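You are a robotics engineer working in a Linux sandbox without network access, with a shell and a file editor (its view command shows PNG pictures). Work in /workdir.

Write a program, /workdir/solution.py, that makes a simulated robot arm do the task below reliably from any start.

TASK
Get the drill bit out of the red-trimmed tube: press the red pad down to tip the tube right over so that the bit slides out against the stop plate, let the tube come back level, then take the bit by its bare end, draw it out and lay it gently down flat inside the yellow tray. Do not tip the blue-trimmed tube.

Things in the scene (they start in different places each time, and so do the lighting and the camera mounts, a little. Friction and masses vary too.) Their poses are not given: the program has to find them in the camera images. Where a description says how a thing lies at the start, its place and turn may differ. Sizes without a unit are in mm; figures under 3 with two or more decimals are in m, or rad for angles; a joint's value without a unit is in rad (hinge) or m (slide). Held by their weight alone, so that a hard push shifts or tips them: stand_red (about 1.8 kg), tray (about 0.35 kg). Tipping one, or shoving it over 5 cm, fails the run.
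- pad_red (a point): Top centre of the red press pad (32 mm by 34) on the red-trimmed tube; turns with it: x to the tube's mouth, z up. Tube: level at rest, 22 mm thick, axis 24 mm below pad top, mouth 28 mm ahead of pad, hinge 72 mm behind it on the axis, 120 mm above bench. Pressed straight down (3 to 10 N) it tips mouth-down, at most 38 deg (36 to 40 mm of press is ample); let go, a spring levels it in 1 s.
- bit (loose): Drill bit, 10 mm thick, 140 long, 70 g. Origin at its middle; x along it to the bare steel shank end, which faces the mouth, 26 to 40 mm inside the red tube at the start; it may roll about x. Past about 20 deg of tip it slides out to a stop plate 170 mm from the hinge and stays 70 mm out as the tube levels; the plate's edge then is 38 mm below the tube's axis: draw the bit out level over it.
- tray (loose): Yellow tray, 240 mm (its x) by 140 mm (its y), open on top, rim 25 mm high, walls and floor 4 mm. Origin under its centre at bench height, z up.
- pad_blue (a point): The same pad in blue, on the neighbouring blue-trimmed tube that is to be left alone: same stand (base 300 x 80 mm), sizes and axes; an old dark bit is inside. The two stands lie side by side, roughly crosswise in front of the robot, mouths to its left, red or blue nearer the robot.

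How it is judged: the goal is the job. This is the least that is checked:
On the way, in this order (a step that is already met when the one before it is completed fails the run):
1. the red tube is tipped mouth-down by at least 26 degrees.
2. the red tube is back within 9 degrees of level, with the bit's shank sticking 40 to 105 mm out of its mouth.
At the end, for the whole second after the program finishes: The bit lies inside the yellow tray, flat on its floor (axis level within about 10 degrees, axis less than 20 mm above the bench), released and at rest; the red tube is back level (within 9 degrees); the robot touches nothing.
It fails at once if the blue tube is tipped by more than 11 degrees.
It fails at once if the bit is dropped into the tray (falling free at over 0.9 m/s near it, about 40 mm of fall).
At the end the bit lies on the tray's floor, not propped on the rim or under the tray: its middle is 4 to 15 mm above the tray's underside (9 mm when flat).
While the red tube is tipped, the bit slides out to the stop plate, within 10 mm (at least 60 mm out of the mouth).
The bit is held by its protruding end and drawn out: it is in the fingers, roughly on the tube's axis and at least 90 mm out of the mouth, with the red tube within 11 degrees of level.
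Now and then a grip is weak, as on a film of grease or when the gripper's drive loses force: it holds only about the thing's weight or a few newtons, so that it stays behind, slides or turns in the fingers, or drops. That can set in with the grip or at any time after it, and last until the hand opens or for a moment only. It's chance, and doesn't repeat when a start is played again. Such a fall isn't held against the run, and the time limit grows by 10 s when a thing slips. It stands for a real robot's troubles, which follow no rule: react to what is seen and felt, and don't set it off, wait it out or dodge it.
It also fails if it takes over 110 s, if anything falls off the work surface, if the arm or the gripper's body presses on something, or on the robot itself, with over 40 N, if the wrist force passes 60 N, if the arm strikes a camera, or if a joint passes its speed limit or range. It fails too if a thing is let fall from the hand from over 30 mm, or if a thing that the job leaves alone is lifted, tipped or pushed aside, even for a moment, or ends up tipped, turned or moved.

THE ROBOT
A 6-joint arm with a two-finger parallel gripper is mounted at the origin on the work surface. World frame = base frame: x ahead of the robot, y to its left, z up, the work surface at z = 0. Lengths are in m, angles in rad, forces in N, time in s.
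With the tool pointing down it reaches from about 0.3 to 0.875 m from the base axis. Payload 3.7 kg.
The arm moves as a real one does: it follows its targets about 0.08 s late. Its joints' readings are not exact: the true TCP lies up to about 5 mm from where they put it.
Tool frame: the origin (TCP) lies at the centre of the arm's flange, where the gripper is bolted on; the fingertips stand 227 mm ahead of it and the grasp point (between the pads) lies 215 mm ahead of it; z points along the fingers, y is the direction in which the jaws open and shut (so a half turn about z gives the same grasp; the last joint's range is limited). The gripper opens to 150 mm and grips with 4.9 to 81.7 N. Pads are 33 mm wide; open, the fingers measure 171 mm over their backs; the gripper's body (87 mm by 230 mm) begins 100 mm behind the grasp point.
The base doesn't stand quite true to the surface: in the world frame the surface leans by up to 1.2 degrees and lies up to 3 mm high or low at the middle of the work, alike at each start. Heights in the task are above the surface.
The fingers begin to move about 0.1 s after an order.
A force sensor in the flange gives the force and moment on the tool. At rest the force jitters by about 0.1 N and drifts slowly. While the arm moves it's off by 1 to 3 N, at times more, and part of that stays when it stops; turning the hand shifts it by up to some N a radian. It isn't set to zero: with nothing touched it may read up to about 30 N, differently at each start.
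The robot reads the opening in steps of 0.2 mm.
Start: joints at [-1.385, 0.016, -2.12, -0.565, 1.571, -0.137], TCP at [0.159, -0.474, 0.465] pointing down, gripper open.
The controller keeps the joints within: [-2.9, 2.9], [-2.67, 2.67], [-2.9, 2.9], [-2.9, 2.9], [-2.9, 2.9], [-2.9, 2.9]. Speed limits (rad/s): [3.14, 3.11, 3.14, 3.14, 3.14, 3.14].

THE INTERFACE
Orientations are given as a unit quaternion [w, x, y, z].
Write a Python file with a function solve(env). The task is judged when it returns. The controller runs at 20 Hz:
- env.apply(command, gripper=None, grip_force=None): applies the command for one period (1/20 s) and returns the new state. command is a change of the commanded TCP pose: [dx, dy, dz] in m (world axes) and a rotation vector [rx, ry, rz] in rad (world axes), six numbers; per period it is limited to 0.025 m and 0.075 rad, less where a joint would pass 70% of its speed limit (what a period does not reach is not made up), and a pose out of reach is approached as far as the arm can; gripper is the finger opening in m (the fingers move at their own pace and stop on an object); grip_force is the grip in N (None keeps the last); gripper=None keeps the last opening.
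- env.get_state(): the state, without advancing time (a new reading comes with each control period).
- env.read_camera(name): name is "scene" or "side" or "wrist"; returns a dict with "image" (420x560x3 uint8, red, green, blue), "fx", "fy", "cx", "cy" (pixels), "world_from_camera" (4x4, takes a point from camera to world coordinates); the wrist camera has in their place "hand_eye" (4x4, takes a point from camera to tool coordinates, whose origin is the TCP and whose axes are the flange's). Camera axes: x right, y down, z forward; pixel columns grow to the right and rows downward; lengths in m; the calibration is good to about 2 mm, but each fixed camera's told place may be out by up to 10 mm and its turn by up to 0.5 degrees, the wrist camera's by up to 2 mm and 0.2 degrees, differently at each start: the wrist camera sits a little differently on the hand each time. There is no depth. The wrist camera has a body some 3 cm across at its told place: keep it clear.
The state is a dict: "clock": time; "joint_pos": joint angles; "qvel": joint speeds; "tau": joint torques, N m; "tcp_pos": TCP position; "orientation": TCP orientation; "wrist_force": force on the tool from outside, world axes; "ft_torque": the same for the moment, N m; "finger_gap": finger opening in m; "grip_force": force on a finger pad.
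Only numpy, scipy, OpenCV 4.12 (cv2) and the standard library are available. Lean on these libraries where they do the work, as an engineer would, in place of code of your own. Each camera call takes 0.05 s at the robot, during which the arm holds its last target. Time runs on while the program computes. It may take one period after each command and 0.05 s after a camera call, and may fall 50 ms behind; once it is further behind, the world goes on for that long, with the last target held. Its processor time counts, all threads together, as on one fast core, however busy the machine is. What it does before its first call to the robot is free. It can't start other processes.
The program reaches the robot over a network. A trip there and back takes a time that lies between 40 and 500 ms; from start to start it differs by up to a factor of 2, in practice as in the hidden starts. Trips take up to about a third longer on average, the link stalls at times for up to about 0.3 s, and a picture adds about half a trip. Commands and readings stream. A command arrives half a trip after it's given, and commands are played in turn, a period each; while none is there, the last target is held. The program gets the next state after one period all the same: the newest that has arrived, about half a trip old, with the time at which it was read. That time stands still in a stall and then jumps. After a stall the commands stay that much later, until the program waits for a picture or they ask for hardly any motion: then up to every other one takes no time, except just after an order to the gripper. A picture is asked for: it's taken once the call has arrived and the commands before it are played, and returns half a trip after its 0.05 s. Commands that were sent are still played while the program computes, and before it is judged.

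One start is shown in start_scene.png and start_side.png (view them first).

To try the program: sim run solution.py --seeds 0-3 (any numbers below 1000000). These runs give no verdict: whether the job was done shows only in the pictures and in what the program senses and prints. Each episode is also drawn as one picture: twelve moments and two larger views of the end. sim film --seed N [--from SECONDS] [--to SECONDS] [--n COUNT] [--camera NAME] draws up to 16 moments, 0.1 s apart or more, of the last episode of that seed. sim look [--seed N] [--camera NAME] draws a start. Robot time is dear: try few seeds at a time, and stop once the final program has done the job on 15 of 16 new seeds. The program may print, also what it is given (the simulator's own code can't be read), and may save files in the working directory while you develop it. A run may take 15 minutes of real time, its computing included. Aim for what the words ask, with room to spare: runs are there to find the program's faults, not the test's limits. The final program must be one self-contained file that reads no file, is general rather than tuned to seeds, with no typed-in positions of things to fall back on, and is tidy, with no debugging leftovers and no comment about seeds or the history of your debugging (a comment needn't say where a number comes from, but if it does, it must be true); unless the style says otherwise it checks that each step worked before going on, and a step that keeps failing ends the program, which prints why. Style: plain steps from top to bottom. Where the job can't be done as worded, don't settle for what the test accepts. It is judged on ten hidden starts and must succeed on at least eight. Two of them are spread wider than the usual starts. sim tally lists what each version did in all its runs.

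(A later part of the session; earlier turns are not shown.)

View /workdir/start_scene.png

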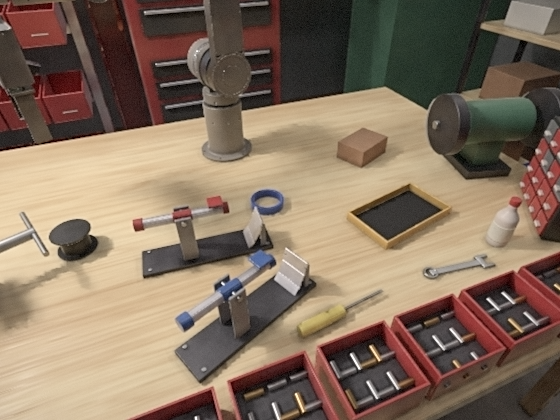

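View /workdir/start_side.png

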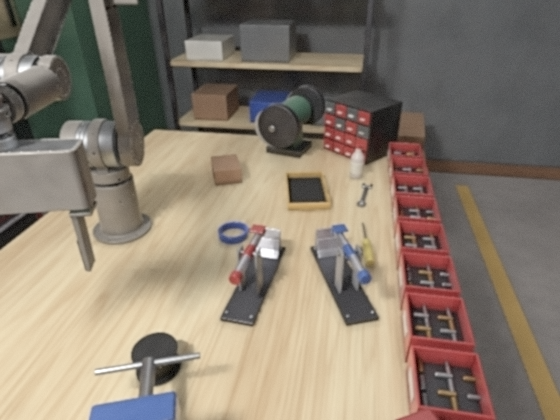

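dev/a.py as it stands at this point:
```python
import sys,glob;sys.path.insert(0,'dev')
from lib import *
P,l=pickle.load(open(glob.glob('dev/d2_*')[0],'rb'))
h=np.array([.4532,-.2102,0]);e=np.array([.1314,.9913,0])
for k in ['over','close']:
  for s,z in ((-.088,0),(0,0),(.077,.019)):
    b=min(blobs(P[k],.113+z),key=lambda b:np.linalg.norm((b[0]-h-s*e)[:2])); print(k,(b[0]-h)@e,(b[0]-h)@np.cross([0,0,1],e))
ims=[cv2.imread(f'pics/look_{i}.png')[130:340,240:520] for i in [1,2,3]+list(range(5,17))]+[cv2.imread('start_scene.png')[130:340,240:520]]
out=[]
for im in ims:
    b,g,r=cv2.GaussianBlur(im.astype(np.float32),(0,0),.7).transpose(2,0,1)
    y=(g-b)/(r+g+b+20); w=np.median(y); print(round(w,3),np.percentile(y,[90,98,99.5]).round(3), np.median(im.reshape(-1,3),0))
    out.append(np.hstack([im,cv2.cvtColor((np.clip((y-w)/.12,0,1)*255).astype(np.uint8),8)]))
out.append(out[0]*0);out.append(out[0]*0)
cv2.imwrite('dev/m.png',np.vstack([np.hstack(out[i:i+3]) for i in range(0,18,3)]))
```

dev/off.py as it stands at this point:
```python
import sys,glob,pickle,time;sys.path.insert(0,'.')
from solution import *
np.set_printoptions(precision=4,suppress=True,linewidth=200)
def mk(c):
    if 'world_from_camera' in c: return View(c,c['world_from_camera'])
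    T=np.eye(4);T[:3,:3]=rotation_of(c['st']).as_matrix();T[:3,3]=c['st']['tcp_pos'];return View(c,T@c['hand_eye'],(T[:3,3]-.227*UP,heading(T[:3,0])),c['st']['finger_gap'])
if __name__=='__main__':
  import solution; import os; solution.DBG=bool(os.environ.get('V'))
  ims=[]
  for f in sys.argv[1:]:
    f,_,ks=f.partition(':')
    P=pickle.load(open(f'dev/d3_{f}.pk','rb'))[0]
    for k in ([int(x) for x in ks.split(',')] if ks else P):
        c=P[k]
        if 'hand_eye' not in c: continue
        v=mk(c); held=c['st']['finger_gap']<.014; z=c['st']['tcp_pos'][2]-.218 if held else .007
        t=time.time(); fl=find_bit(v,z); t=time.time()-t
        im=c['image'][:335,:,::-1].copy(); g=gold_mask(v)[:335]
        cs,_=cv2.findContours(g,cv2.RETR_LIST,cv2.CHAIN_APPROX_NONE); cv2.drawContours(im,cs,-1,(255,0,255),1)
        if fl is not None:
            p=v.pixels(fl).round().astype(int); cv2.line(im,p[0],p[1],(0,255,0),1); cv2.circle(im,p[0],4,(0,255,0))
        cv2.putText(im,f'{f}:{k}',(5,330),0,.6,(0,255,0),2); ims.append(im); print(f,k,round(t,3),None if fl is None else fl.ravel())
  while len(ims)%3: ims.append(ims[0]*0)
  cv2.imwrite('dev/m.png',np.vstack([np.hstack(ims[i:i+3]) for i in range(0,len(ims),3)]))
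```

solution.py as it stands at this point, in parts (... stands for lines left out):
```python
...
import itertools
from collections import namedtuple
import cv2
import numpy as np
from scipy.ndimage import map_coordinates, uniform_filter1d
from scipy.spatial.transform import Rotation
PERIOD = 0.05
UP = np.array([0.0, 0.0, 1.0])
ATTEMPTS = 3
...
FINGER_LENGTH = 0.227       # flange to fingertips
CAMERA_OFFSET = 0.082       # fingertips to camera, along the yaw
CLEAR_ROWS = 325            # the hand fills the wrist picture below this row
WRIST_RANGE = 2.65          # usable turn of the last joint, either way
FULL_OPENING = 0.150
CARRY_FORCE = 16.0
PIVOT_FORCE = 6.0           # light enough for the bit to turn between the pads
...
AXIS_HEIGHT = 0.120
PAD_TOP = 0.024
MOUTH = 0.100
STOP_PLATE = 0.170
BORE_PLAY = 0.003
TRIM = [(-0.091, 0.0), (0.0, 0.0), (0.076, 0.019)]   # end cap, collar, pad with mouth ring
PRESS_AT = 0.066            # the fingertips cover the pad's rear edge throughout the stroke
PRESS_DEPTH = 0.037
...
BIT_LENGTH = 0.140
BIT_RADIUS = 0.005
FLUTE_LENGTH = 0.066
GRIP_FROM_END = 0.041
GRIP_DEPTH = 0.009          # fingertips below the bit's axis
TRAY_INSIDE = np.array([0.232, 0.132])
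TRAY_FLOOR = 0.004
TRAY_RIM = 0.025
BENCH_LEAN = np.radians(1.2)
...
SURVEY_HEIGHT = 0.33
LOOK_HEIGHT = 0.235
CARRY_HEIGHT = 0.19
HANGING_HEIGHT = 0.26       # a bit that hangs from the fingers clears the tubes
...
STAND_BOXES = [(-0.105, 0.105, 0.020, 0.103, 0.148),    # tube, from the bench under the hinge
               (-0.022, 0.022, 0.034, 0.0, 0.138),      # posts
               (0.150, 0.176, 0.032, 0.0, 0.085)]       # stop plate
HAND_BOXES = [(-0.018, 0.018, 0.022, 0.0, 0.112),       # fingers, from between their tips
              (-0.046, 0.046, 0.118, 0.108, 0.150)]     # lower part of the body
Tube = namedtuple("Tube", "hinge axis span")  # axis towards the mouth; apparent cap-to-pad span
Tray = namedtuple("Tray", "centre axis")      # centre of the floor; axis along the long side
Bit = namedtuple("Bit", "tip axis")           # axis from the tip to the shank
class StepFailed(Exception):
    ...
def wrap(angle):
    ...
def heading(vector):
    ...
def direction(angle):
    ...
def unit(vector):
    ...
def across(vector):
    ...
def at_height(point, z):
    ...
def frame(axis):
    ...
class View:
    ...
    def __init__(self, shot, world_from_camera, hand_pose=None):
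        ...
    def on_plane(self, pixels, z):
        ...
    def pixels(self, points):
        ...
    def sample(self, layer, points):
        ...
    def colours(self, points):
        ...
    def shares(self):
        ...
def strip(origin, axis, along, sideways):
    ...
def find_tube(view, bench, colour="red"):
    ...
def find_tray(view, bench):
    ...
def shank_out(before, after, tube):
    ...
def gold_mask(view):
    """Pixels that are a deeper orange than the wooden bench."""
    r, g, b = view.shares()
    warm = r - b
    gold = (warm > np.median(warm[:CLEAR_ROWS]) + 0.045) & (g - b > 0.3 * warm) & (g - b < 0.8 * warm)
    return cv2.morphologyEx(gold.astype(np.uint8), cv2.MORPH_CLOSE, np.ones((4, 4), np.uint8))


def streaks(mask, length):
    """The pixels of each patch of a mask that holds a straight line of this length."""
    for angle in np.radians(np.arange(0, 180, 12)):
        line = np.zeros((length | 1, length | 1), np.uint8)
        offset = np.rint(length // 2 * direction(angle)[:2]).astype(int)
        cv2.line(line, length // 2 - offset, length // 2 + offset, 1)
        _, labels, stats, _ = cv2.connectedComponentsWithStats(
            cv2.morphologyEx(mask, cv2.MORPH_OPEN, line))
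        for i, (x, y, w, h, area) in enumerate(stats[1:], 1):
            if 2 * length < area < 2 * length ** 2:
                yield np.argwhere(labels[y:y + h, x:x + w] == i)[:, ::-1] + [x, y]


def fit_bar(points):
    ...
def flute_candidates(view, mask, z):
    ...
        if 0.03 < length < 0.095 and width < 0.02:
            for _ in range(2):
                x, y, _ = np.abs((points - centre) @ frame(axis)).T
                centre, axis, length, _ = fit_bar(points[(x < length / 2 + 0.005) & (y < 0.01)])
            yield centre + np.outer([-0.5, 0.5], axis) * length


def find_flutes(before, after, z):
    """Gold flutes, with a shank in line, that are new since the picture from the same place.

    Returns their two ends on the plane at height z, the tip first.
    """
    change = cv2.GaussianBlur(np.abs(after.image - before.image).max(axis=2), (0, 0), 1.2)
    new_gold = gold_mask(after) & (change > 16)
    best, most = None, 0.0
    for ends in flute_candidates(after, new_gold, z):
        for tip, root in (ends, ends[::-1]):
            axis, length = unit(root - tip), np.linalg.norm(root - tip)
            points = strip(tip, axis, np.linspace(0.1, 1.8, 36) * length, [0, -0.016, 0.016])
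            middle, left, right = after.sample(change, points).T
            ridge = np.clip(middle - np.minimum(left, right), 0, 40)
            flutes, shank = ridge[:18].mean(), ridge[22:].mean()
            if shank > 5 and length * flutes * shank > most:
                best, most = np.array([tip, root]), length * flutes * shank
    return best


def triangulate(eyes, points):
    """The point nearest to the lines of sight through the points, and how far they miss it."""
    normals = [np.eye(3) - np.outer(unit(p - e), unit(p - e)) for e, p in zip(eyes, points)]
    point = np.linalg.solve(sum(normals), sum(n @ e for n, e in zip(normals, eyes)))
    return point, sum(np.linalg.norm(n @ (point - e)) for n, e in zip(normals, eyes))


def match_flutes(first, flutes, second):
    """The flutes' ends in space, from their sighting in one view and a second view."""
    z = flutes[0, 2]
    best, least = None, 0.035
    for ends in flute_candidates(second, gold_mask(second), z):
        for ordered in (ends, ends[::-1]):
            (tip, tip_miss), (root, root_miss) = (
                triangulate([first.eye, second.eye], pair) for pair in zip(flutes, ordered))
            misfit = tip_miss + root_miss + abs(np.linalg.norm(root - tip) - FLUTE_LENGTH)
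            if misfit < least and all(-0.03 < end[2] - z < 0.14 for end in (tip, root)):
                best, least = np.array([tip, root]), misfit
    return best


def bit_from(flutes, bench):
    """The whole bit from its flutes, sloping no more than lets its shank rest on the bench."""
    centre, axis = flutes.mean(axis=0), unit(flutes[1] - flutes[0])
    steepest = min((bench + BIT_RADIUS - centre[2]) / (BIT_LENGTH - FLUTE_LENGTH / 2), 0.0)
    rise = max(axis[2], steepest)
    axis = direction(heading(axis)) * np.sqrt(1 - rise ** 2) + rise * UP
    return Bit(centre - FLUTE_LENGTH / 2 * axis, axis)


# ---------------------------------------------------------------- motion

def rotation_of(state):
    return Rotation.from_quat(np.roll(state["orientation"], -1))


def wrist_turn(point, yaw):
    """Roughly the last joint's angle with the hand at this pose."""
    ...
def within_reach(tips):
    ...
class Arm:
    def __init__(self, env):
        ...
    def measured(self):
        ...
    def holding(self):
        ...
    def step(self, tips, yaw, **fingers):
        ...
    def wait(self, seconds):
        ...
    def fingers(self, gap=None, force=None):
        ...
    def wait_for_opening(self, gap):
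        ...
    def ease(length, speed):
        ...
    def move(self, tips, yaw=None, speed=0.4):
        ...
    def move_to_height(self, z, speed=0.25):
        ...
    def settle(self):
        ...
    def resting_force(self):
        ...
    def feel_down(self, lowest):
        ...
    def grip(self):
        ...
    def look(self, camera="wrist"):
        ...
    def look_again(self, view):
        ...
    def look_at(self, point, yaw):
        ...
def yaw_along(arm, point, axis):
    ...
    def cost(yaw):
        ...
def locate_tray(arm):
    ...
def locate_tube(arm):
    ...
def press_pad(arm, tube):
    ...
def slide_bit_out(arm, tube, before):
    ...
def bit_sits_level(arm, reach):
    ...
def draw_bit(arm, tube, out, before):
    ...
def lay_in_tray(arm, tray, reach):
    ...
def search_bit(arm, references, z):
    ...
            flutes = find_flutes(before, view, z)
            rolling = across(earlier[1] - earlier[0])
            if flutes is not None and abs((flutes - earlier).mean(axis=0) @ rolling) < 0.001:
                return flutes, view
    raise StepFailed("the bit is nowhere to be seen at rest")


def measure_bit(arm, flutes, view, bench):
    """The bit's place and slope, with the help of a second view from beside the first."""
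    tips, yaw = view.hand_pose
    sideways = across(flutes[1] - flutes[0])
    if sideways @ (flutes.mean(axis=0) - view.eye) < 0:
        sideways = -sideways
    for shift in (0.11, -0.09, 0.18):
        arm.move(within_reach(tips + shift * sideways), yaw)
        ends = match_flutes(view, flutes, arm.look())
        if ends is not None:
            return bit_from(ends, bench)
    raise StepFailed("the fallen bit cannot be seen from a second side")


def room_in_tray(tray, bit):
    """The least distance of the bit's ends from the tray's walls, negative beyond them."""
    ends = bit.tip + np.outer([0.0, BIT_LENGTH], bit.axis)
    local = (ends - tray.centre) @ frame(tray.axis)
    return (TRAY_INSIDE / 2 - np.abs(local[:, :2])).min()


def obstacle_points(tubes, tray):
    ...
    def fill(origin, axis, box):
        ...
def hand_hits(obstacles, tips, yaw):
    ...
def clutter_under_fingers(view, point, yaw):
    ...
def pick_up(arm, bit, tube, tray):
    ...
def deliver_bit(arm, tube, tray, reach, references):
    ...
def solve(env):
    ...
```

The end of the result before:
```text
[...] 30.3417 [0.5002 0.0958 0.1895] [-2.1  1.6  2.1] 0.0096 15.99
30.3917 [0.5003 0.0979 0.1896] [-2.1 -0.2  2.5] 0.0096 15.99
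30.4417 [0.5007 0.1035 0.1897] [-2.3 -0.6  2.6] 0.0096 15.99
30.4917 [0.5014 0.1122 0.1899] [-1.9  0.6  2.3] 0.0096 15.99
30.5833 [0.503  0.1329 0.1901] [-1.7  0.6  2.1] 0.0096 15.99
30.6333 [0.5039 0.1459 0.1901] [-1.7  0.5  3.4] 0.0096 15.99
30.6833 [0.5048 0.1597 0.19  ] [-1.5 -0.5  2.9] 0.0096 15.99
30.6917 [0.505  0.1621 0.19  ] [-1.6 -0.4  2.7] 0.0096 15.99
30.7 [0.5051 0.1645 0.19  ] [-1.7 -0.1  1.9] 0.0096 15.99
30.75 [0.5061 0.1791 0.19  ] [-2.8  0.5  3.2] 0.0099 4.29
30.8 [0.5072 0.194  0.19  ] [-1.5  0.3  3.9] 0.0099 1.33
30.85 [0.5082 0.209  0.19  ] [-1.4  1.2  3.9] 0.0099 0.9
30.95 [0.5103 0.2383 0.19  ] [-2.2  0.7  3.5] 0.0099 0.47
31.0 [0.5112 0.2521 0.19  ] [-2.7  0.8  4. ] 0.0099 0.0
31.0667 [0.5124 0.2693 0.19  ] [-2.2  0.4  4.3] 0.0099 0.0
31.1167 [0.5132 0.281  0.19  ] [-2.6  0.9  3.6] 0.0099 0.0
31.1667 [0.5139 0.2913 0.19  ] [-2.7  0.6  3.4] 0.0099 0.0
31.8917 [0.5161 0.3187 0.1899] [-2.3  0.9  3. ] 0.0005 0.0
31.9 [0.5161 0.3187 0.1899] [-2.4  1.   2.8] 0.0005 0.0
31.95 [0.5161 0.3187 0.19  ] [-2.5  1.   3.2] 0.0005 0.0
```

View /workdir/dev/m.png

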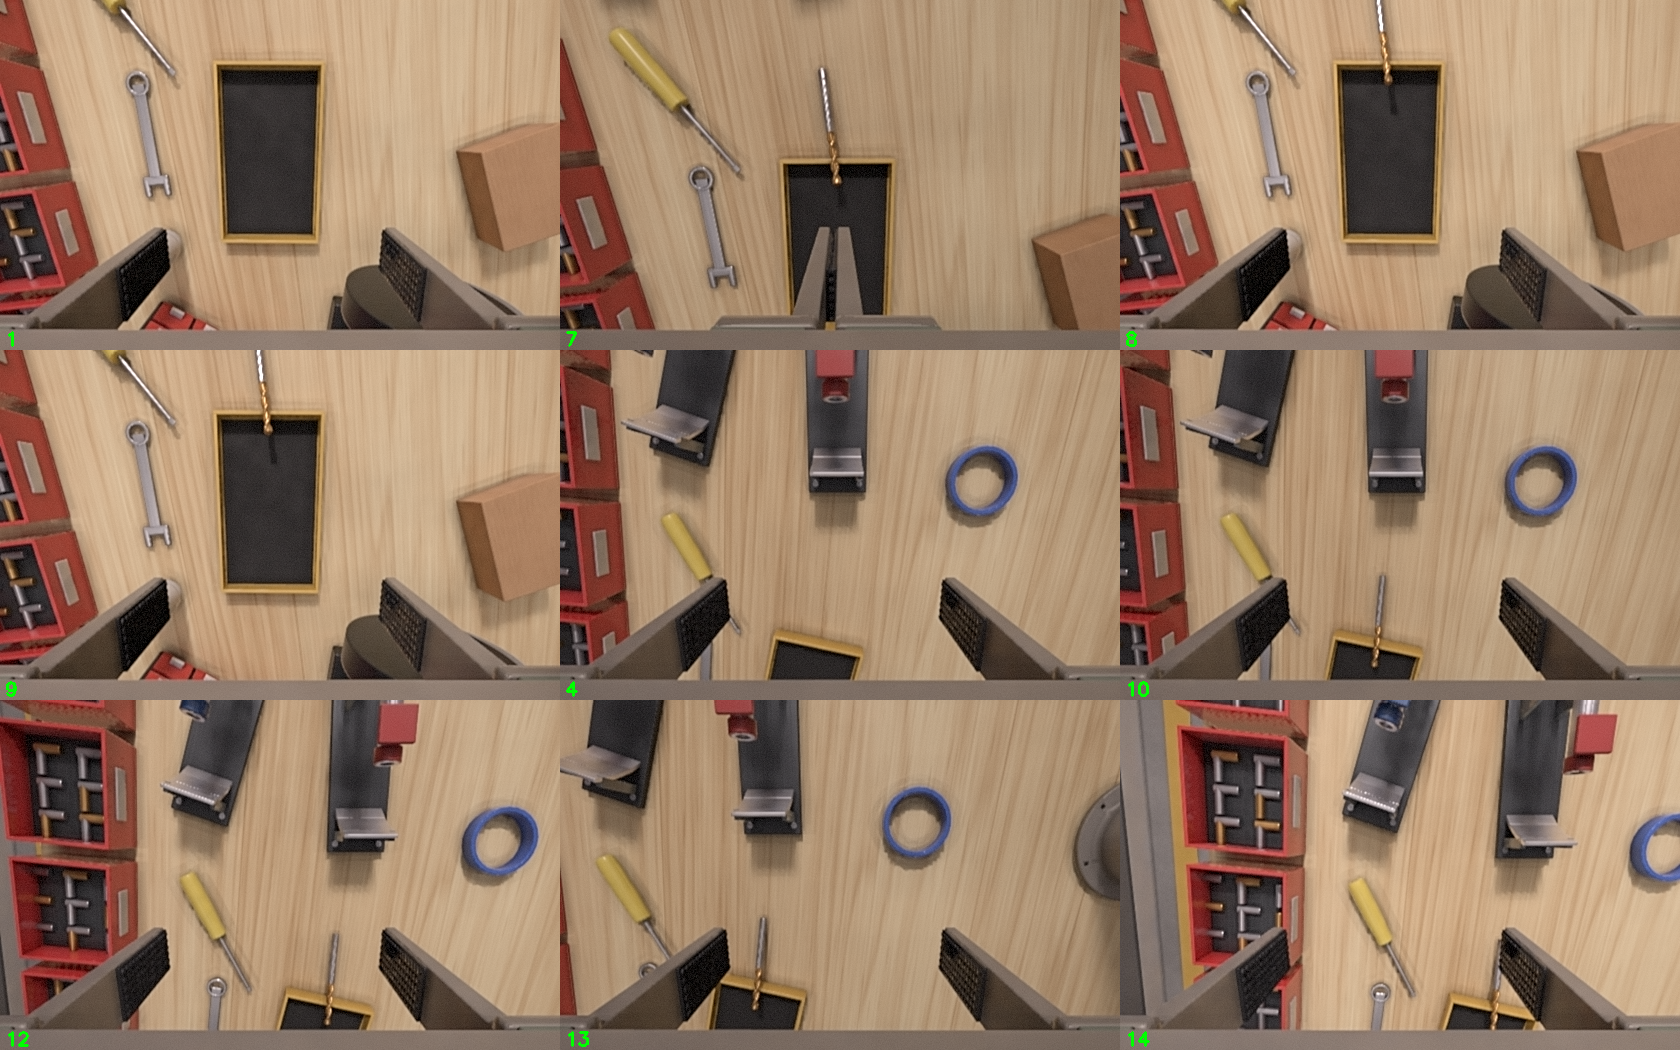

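```bash
cd /workdir; python3 - <<'E'
s=open('solution.py').read()
s=s.replace('''    new_gold = gold_mask(after) & (change > 16)
''','''    # Growing the changed area bridges the place where the flutes cross the yellow rim.
    new_gold = gold_mask(after) & cv2.dilate((change > 16).astype(np.uint8), np.ones((7, 7)))
''')
a=s.index('def triangulate'); b=s.index('def bit_from')
s=s[:a]+'''def match_flutes(first, flutes, second):
    """The flutes' ends in space: the heights on the first view's lines of sight at which the
    second view best shows a gold bar running on into a shank."""
    heights = flutes[0, 2] + np.arange(-0.024, 0.13, 0.002)
    tips, roots = (first.eye + np.outer((heights - first.eye[2]) / (end - first.eye)[2], end - first.eye)
                   for end in flutes)
    tips, roots = np.broadcast_arrays(tips[:, None], roots[None, :])
    share = np.linspace(0.05, 1.9, 38)
    line = tips[..., None, :] + share[:, None] * (roots - tips)[..., None, :]
    side = 0.011 * across(flutes[1] - flutes[0])

    def ridge(layer):
        middle, left, right = (second.sample(layer, line + k * side) for k in (0, -1, 1))
        return middle - left, middle - right

    gold = np.minimum(*ridge(cv2.GaussianBlur(gold_mask(second).astype(np.float32), (0, 0), 2.0)))
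    gold = gold[..., share < 1].mean(axis=2)
    smooth = cv2.GaussianBlur(second.image, (0, 0), 1.5)
    contrast = np.abs([ridge(smooth[..., c]) for c in range(3)]).mean(axis=0).min(axis=0)
    stretch = np.abs(np.linalg.norm(roots - tips, axis=2) - FLUTE_LENGTH)
    score = gold + np.minimum(contrast / 60, 0.5).mean(axis=2) - 10 * np.maximum(stretch - 0.008, 0)
    best = np.unravel_index(score.argmax(), score.shape)
    return np.array([tips[best], roots[best]]) if gold[best] > 0.3 else None


'''+s[b:]
open('solution.py','w').write(s)
E
cat > dev/off2.py <<'E'
import sys;sys.path.insert(0,'dev')
from off import *
def mk(c):
    T=np.eye(4);T[:3,:3]=rotation_of(c['st']).as_matrix();T[:3,3]=c['st']['tcp_pos'];return View(c,T@c['hand_eye'])
ims=[]
for f,ref,a,bs in [(1757,1,8,[7,12]),(1757,1,9,[13]),(1757,4,10,[12,13,14]),(4808,4,9,[10,11]),(1668,1,9,[11,12,7])]:
    P=pickle.load(open(f'dev/d3_{f}.pk','rb'))[0]
    t=time.time(); A=mk(P[a]); fl=find_flutes(mk(P[ref]),A,.008); print(f,a,None if fl is None else fl.ravel(),round(time.time()-t,2))
    def draw(k,v,e):
        im=P[k]['image'][:335,:,::-1].copy()
        if e is not None:
            for p in v.pixels(e).round().astype(int): cv2.circle(im,p,5,(0,255,0))
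        cv2.putText(im,f'{f}:{k}',(5,330),0,.6,(0,255,0),2); ims.append(im)
    draw(a,A,fl)
    if fl is None: continue
    for b in bs:
        t=time.time();B=mk(P[b]); e=match_flutes(A,fl,B); print('   ',b,None if e is None else (e.ravel(),bit_from(e,-.004)),round(time.time()-t,2))
        bit=None if e is None else bit_from(e,-.004)
        draw(b,B,None if e is None else bit.tip+np.outer([0,.066,.14],bit.axis))
while len(ims)%3: ims.append(ims[0]*0)
cv2.imwrite('dev/m.png',np.vstack([np.hstack(ims[i:i+3]) for i in range(0,len(ims),3)]))
E
python3 dev/off2.py
```

View /workdir/dev/m.png

```text
1757 8 [0.5255 0.2707 0.008  0.4945 0.2771 0.008 ] 0.04
    7 (array([0.525 , 0.2727, 0.018 , 0.4945, 0.2771, 0.008 ]), Bit(tip=array([0.5422, 0.2702, 0.0167]), axis=array([-0.9834,  0.1424, -0.1121]))) 0.18
    12 None 0.17
1757 9 [0.5274 0.2683 0.008  0.4918 0.2768 0.008 ] 0.03
    13 None 0.18
1757 10 [0.5849 0.2848 0.008  0.5357 0.2801 0.008 ] 0.03
    12 None 0.17
    13 None 0.17
    14 None 0.17
4808 9 [ 0.5544 -0.0412  0.008   0.5534 -0.085   0.008 ] 0.03
    10 (array([ 0.5546, -0.0446,  0.036 ,  0.554 , -0.0863,  0.076 ]), Bit(tip=array([ 0.5546, -0.0416,  0.0332]), axis=array([-0.0097, -0.7222,  0.6916]))) 0.17
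    11 (array([ 0.5552, -0.0565,  0.136 ,  0.554 , -0.0863,  0.076 ]), Bit(tip=array([ 0.5552, -0.0567,  0.1355]), axis=array([-0.0187, -0.4449, -0.8954]))) 0.18
1668 9 None 0.02
```

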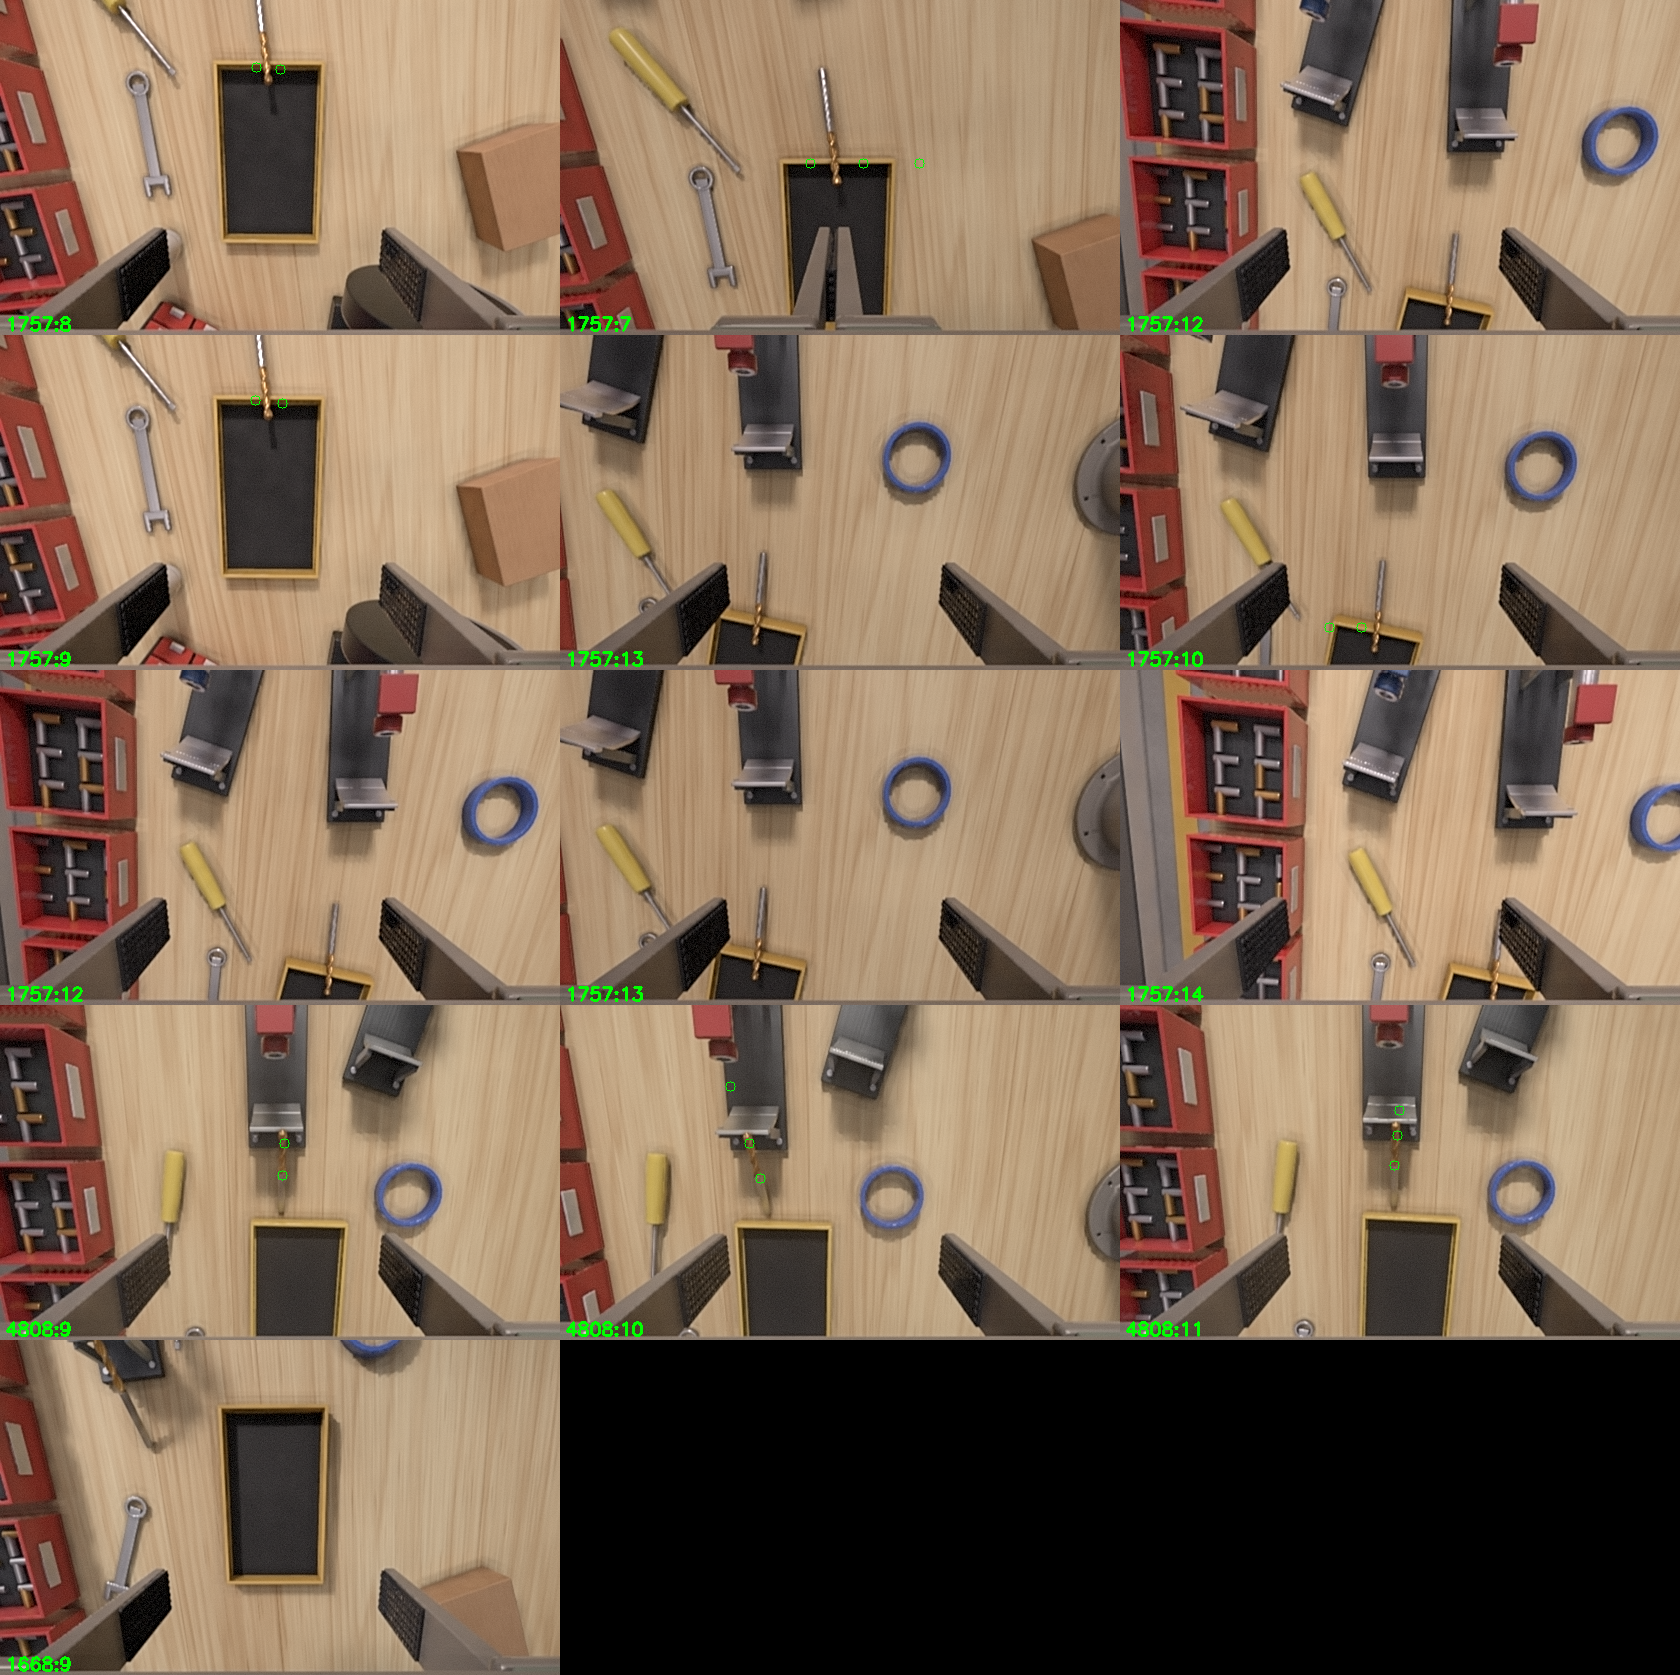

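```bash
cd /workdir; python3 - <<'E'
s=open('solution.py').read()
s=s.replace('''    # Growing the changed area bridges the place where the flutes cross the yellow rim.
    new_gold = gold_mask(after) & cv2.dilate((change > 16).astype(np.uint8), np.ones((7, 7)))
''','''    new_gold = gold_mask(after) & ~cv2.dilate(gold_mask(before), np.ones((3, 3))) & (change > 12)
''')
s=s.replace('''        _, labels, stats, _ = cv2.connectedComponentsWithStats(
            cv2.morphologyEx(mask, cv2.MORPH_OPEN, line))
''','''        bridged = cv2.morphologyEx(mask, cv2.MORPH_CLOSE, line)
        _, labels, stats, _ = cv2.connectedComponentsWithStats(
            cv2.morphologyEx(bridged, cv2.MORPH_OPEN, line))
''')
open('solution.py','w').write(s)
E
cat > dev/off3.py <<'E'
import sys;sys.path.insert(0,'dev')
from off import *
def mk(c):
    T=np.eye(4);T[:3,:3]=rotation_of(c['st']).as_matrix();T[:3,3]=c['st']['tcp_pos'];return View(c,T@c['hand_eye'])
rows=[]
for f,ref,a in [(1757,1,8),(1757,4,10),(4808,4,9),(1668,1,9),(1360,1,8)]:
    P=pickle.load(open(f'dev/d3_{f}.pk','rb'))[0]; A,B=mk(P[ref]),mk(P[a])
    ch=cv2.GaussianBlur(np.abs(B.image-A.image).max(axis=2),(0,0),1.2)
    g=np.dstack([gold_mask(A)*255,gold_mask(B)*255,gold_mask(B)*255])
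    rows.append(np.hstack([P[a]['image'][...,::-1],cv2.cvtColor(np.clip(ch*4,0,255).astype(np.uint8),8),g])[:330])
cv2.imwrite('dev/m2.png',np.vstack(rows))
E
python3 dev/off3.py; python3 dev/off2.py
```

View /workdir/dev/m2.png

```text
1757 8 None 0.04
1757 9 None 0.03
1757 10 None 0.03
4808 9 [ 0.5532 -0.0414  0.008   0.5545 -0.0845  0.008 ] 0.03
    10 (array([ 0.5535, -0.0447,  0.036 ,  0.555 , -0.0859,  0.076 ]), Bit(tip=array([ 0.5534, -0.0416,  0.033 ]), axis=array([ 0.0259, -0.7172,  0.6964]))) 0.17
    11 (array([ 0.5544, -0.0554,  0.126 ,  0.5549, -0.0856,  0.06  ]), Bit(tip=array([ 0.5543, -0.0537,  0.1214]), axis=array([ 0.0089, -0.5105, -0.8598]))) 0.17
1668 9 None 0.03
```

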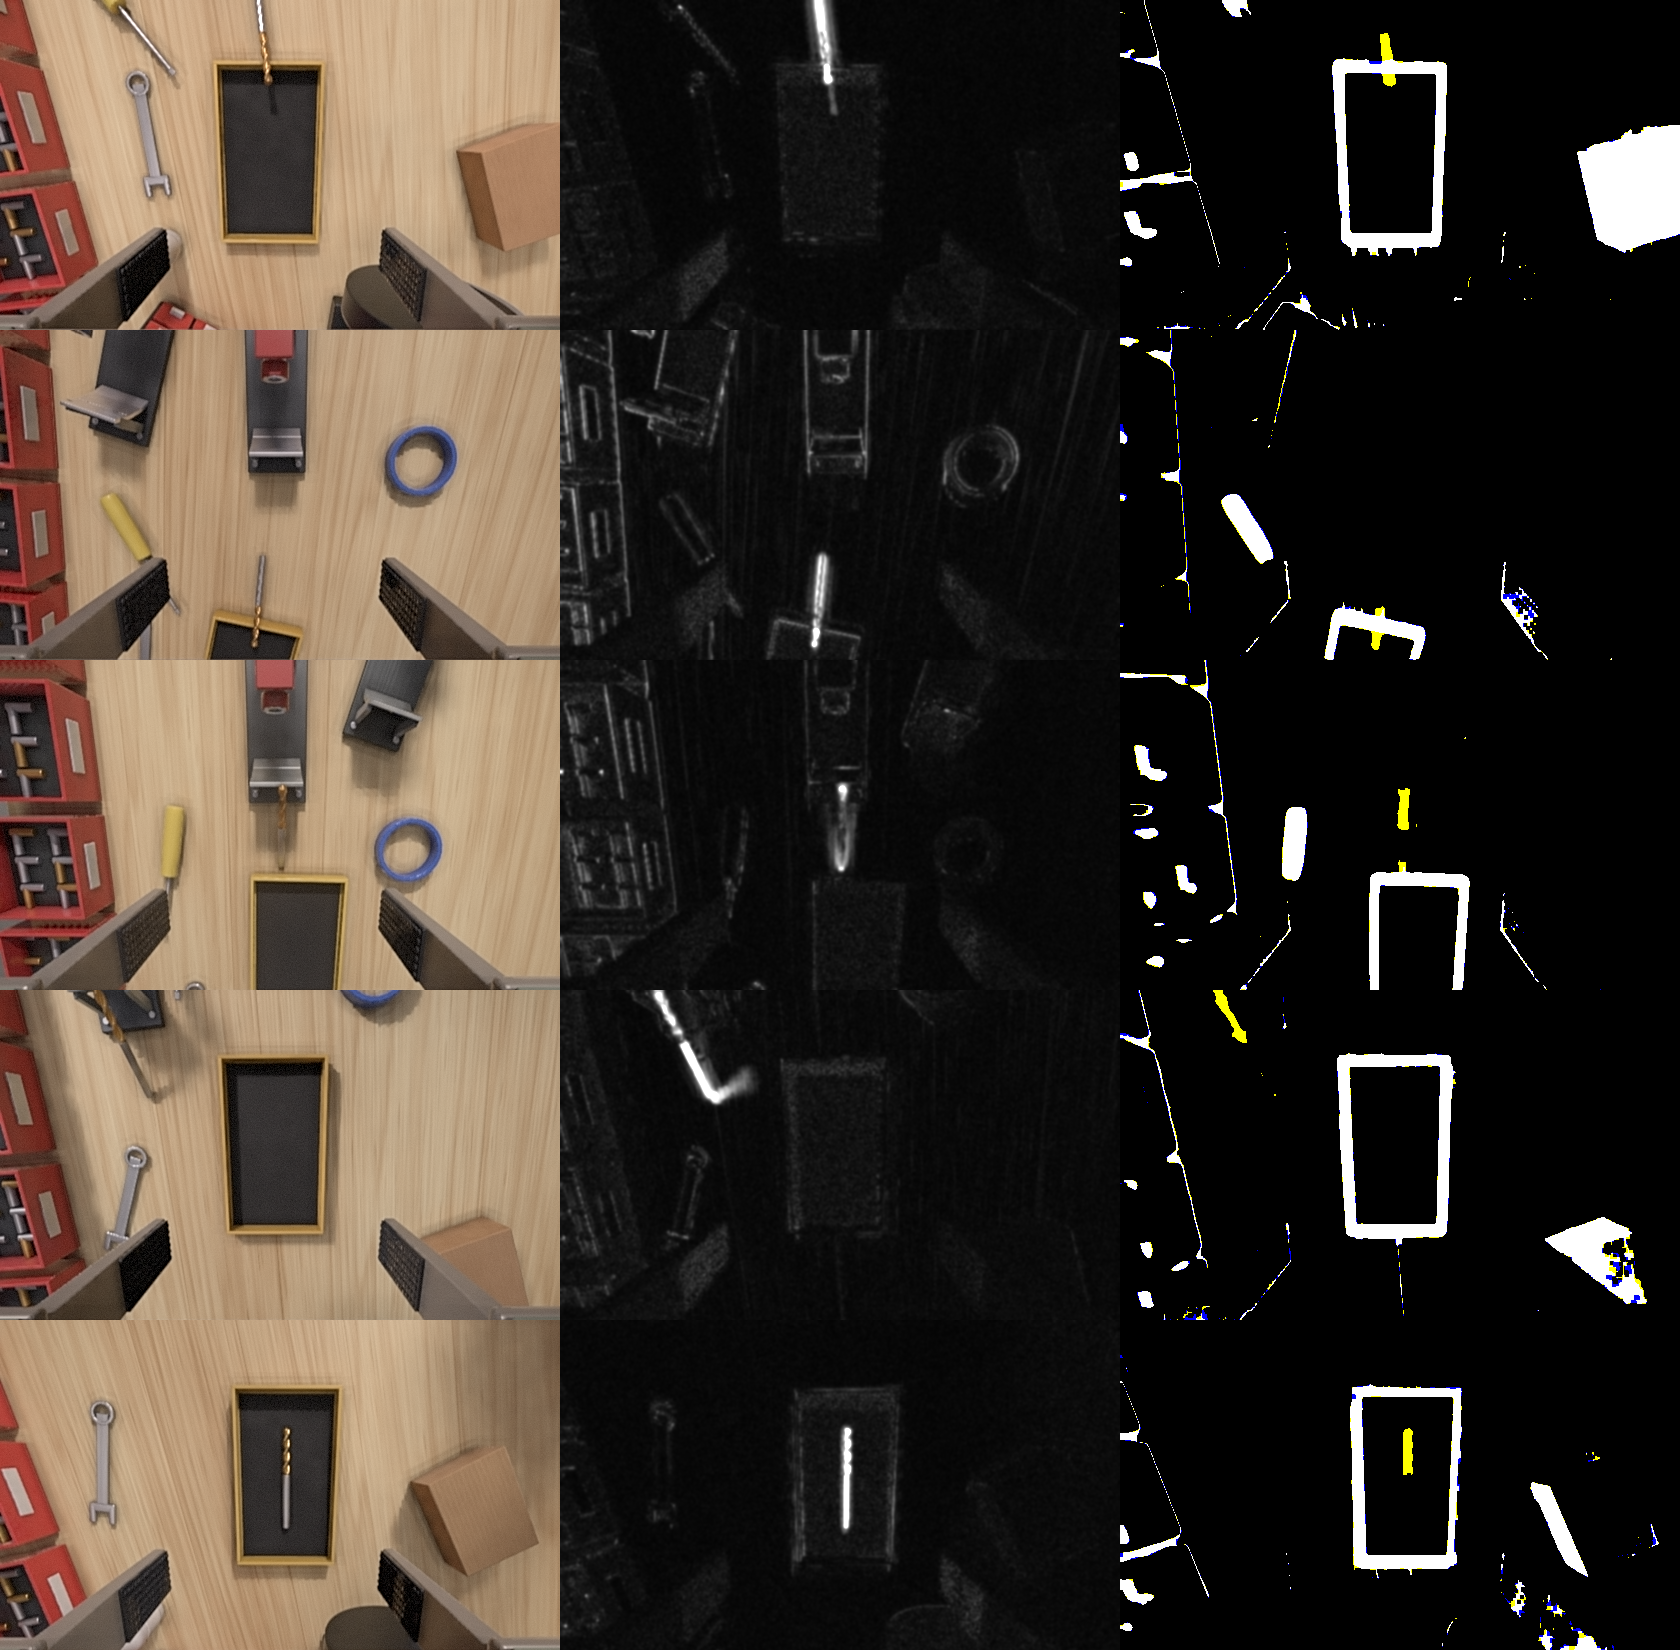

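```bash
cd /workdir; python3 - <<'E'
s=open('solution.py').read()
a=s.index('def streaks'); b=s.index('def match_flutes')
s=s[:a]+'''def find_flutes(before, after, z):
    """Gold flutes, with a shank in line, that are new since the picture from the same place.

    Returns their two ends on the plane at height z, the tip first.
    """
    change = cv2.GaussianBlur(np.abs(after.image - before.image).max(axis=2), (0, 0), 1.2)
    fresh = (gold_mask(after) & ~cv2.dilate(gold_mask(before), np.ones((5, 5))))[:CLEAR_ROWS]
    fresh = cv2.morphologyEx(fresh, cv2.MORPH_OPEN, np.ones((3, 3)))
    # Pieces close together count as one, since the flutes may lie across the yellow rim.
    count, groups = cv2.connectedComponents(cv2.dilate(fresh, np.ones((21, 21))))
    best, most = None, 0.0
    for group in range(1, count):
        pixels = np.argwhere((groups == group) & (fresh > 0))[:, ::-1]
        cut_off = pixels.min() < 3 or np.any(pixels > np.array(fresh.shape[::-1]) - 4)
        if len(pixels) < 60 or cut_off:
            continue
        points = after.on_plane(pixels, z)
        centre = points.mean(axis=0)
        axis = np.linalg.eigh(np.cov(points.T))[1][:, 2]
        along, sideways, _ = ((points - centre) @ frame(axis)).T
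        length = np.ptp(along)
        if not 0.035 < length < 0.1 or sideways.std() > 0.006:
            continue
        ends = centre + np.outer([along.min(), along.max()], axis)
        for tip, root in (ends, ends[::-1]):
            shank = strip(root, unit(root - tip), np.linspace(0.15, 0.9, 20) * length,
                          [0, -0.018, 0.018])
            middle, left, right = after.sample(change, shank).T
            evidence = np.clip(middle - np.minimum(left, right), 0, 60).mean()
            if evidence > 6 and len(pixels) * evidence > most:
                best, most = np.array([tip, root]), len(pixels) * evidence
    return best


'''+s[b:]
a=s.index('def measure_bit'); b=s.index('def room_in_tray')
s=s[:a]+'''def measure_bit(arm, flutes, view, bench):
    """The bit's place and slope, with the help of a second view from beside the first."""
    _, yaw = view.hand_pose
    sideways = across(flutes[1] - flutes[0])
    first = (view.eye - flutes[1]) @ sideways
    for baseline in np.copysign(0.12, -first) * np.array([1.0, -0.8]):
        second = arm.look_at(flutes[1] + (first + baseline) * sideways, yaw)
        ends = match_flutes(view, flutes, second)
        if ends is not None:
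            return bit_from(ends, bench)
    raise StepFailed("the fallen bit cannot be seen from a second side")


'''+s[b:]
open('solution.py','w').write(s)
E
sed -i 's/(1668,1,9,\[11,12,7\])/(1360,1,8,[])/' dev/off2.py; python3 dev/off2.py
```

View /workdir/dev/m.png

```text
1757 8 [0.5112 0.2953 0.008  0.5106 0.2325 0.008 ] 0.03
    7 (array([0.5106, 0.3004, 0.044 , 0.5087, 0.2673, 0.13  ]), Bit(tip=array([0.5103, 0.2957, 0.0562]), axis=array([-0.0199, -0.3591,  0.9331]))) 0.16
    12 (array([0.5107, 0.2993, 0.036 , 0.5097, 0.2496, 0.068 ]), Bit(tip=array([0.5107, 0.3022, 0.0341]), axis=array([-0.0171, -0.8404,  0.5417]))) 0.16
1757 9 [0.5114 0.2956 0.008  0.5106 0.2327 0.008 ] 0.02
    13 None 0.16
1757 10 None 0.02
4808 9 [ 0.5529 -0.0984  0.008   0.5543 -0.0419  0.008 ] 0.02
    10 (array([ 0.5537, -0.0975,  0.084 ,  0.5545, -0.0457,  0.04  ]), Bit(tip=array([ 0.5536, -0.0987,  0.0808]), axis=array([ 0.0139,  0.8215, -0.5701]))) 0.16
    11 (array([ 0.5535, -0.0976,  0.072 ,  0.555 , -0.0542,  0.112 ]), Bit(tip=array([ 0.5534, -0.1002,  0.0697]), axis=array([0.0256, 0.7357, 0.6768]))) 0.16
1360 8 [0.4492 0.2947 0.008  0.4612 0.3536 0.008 ] 0.02
```

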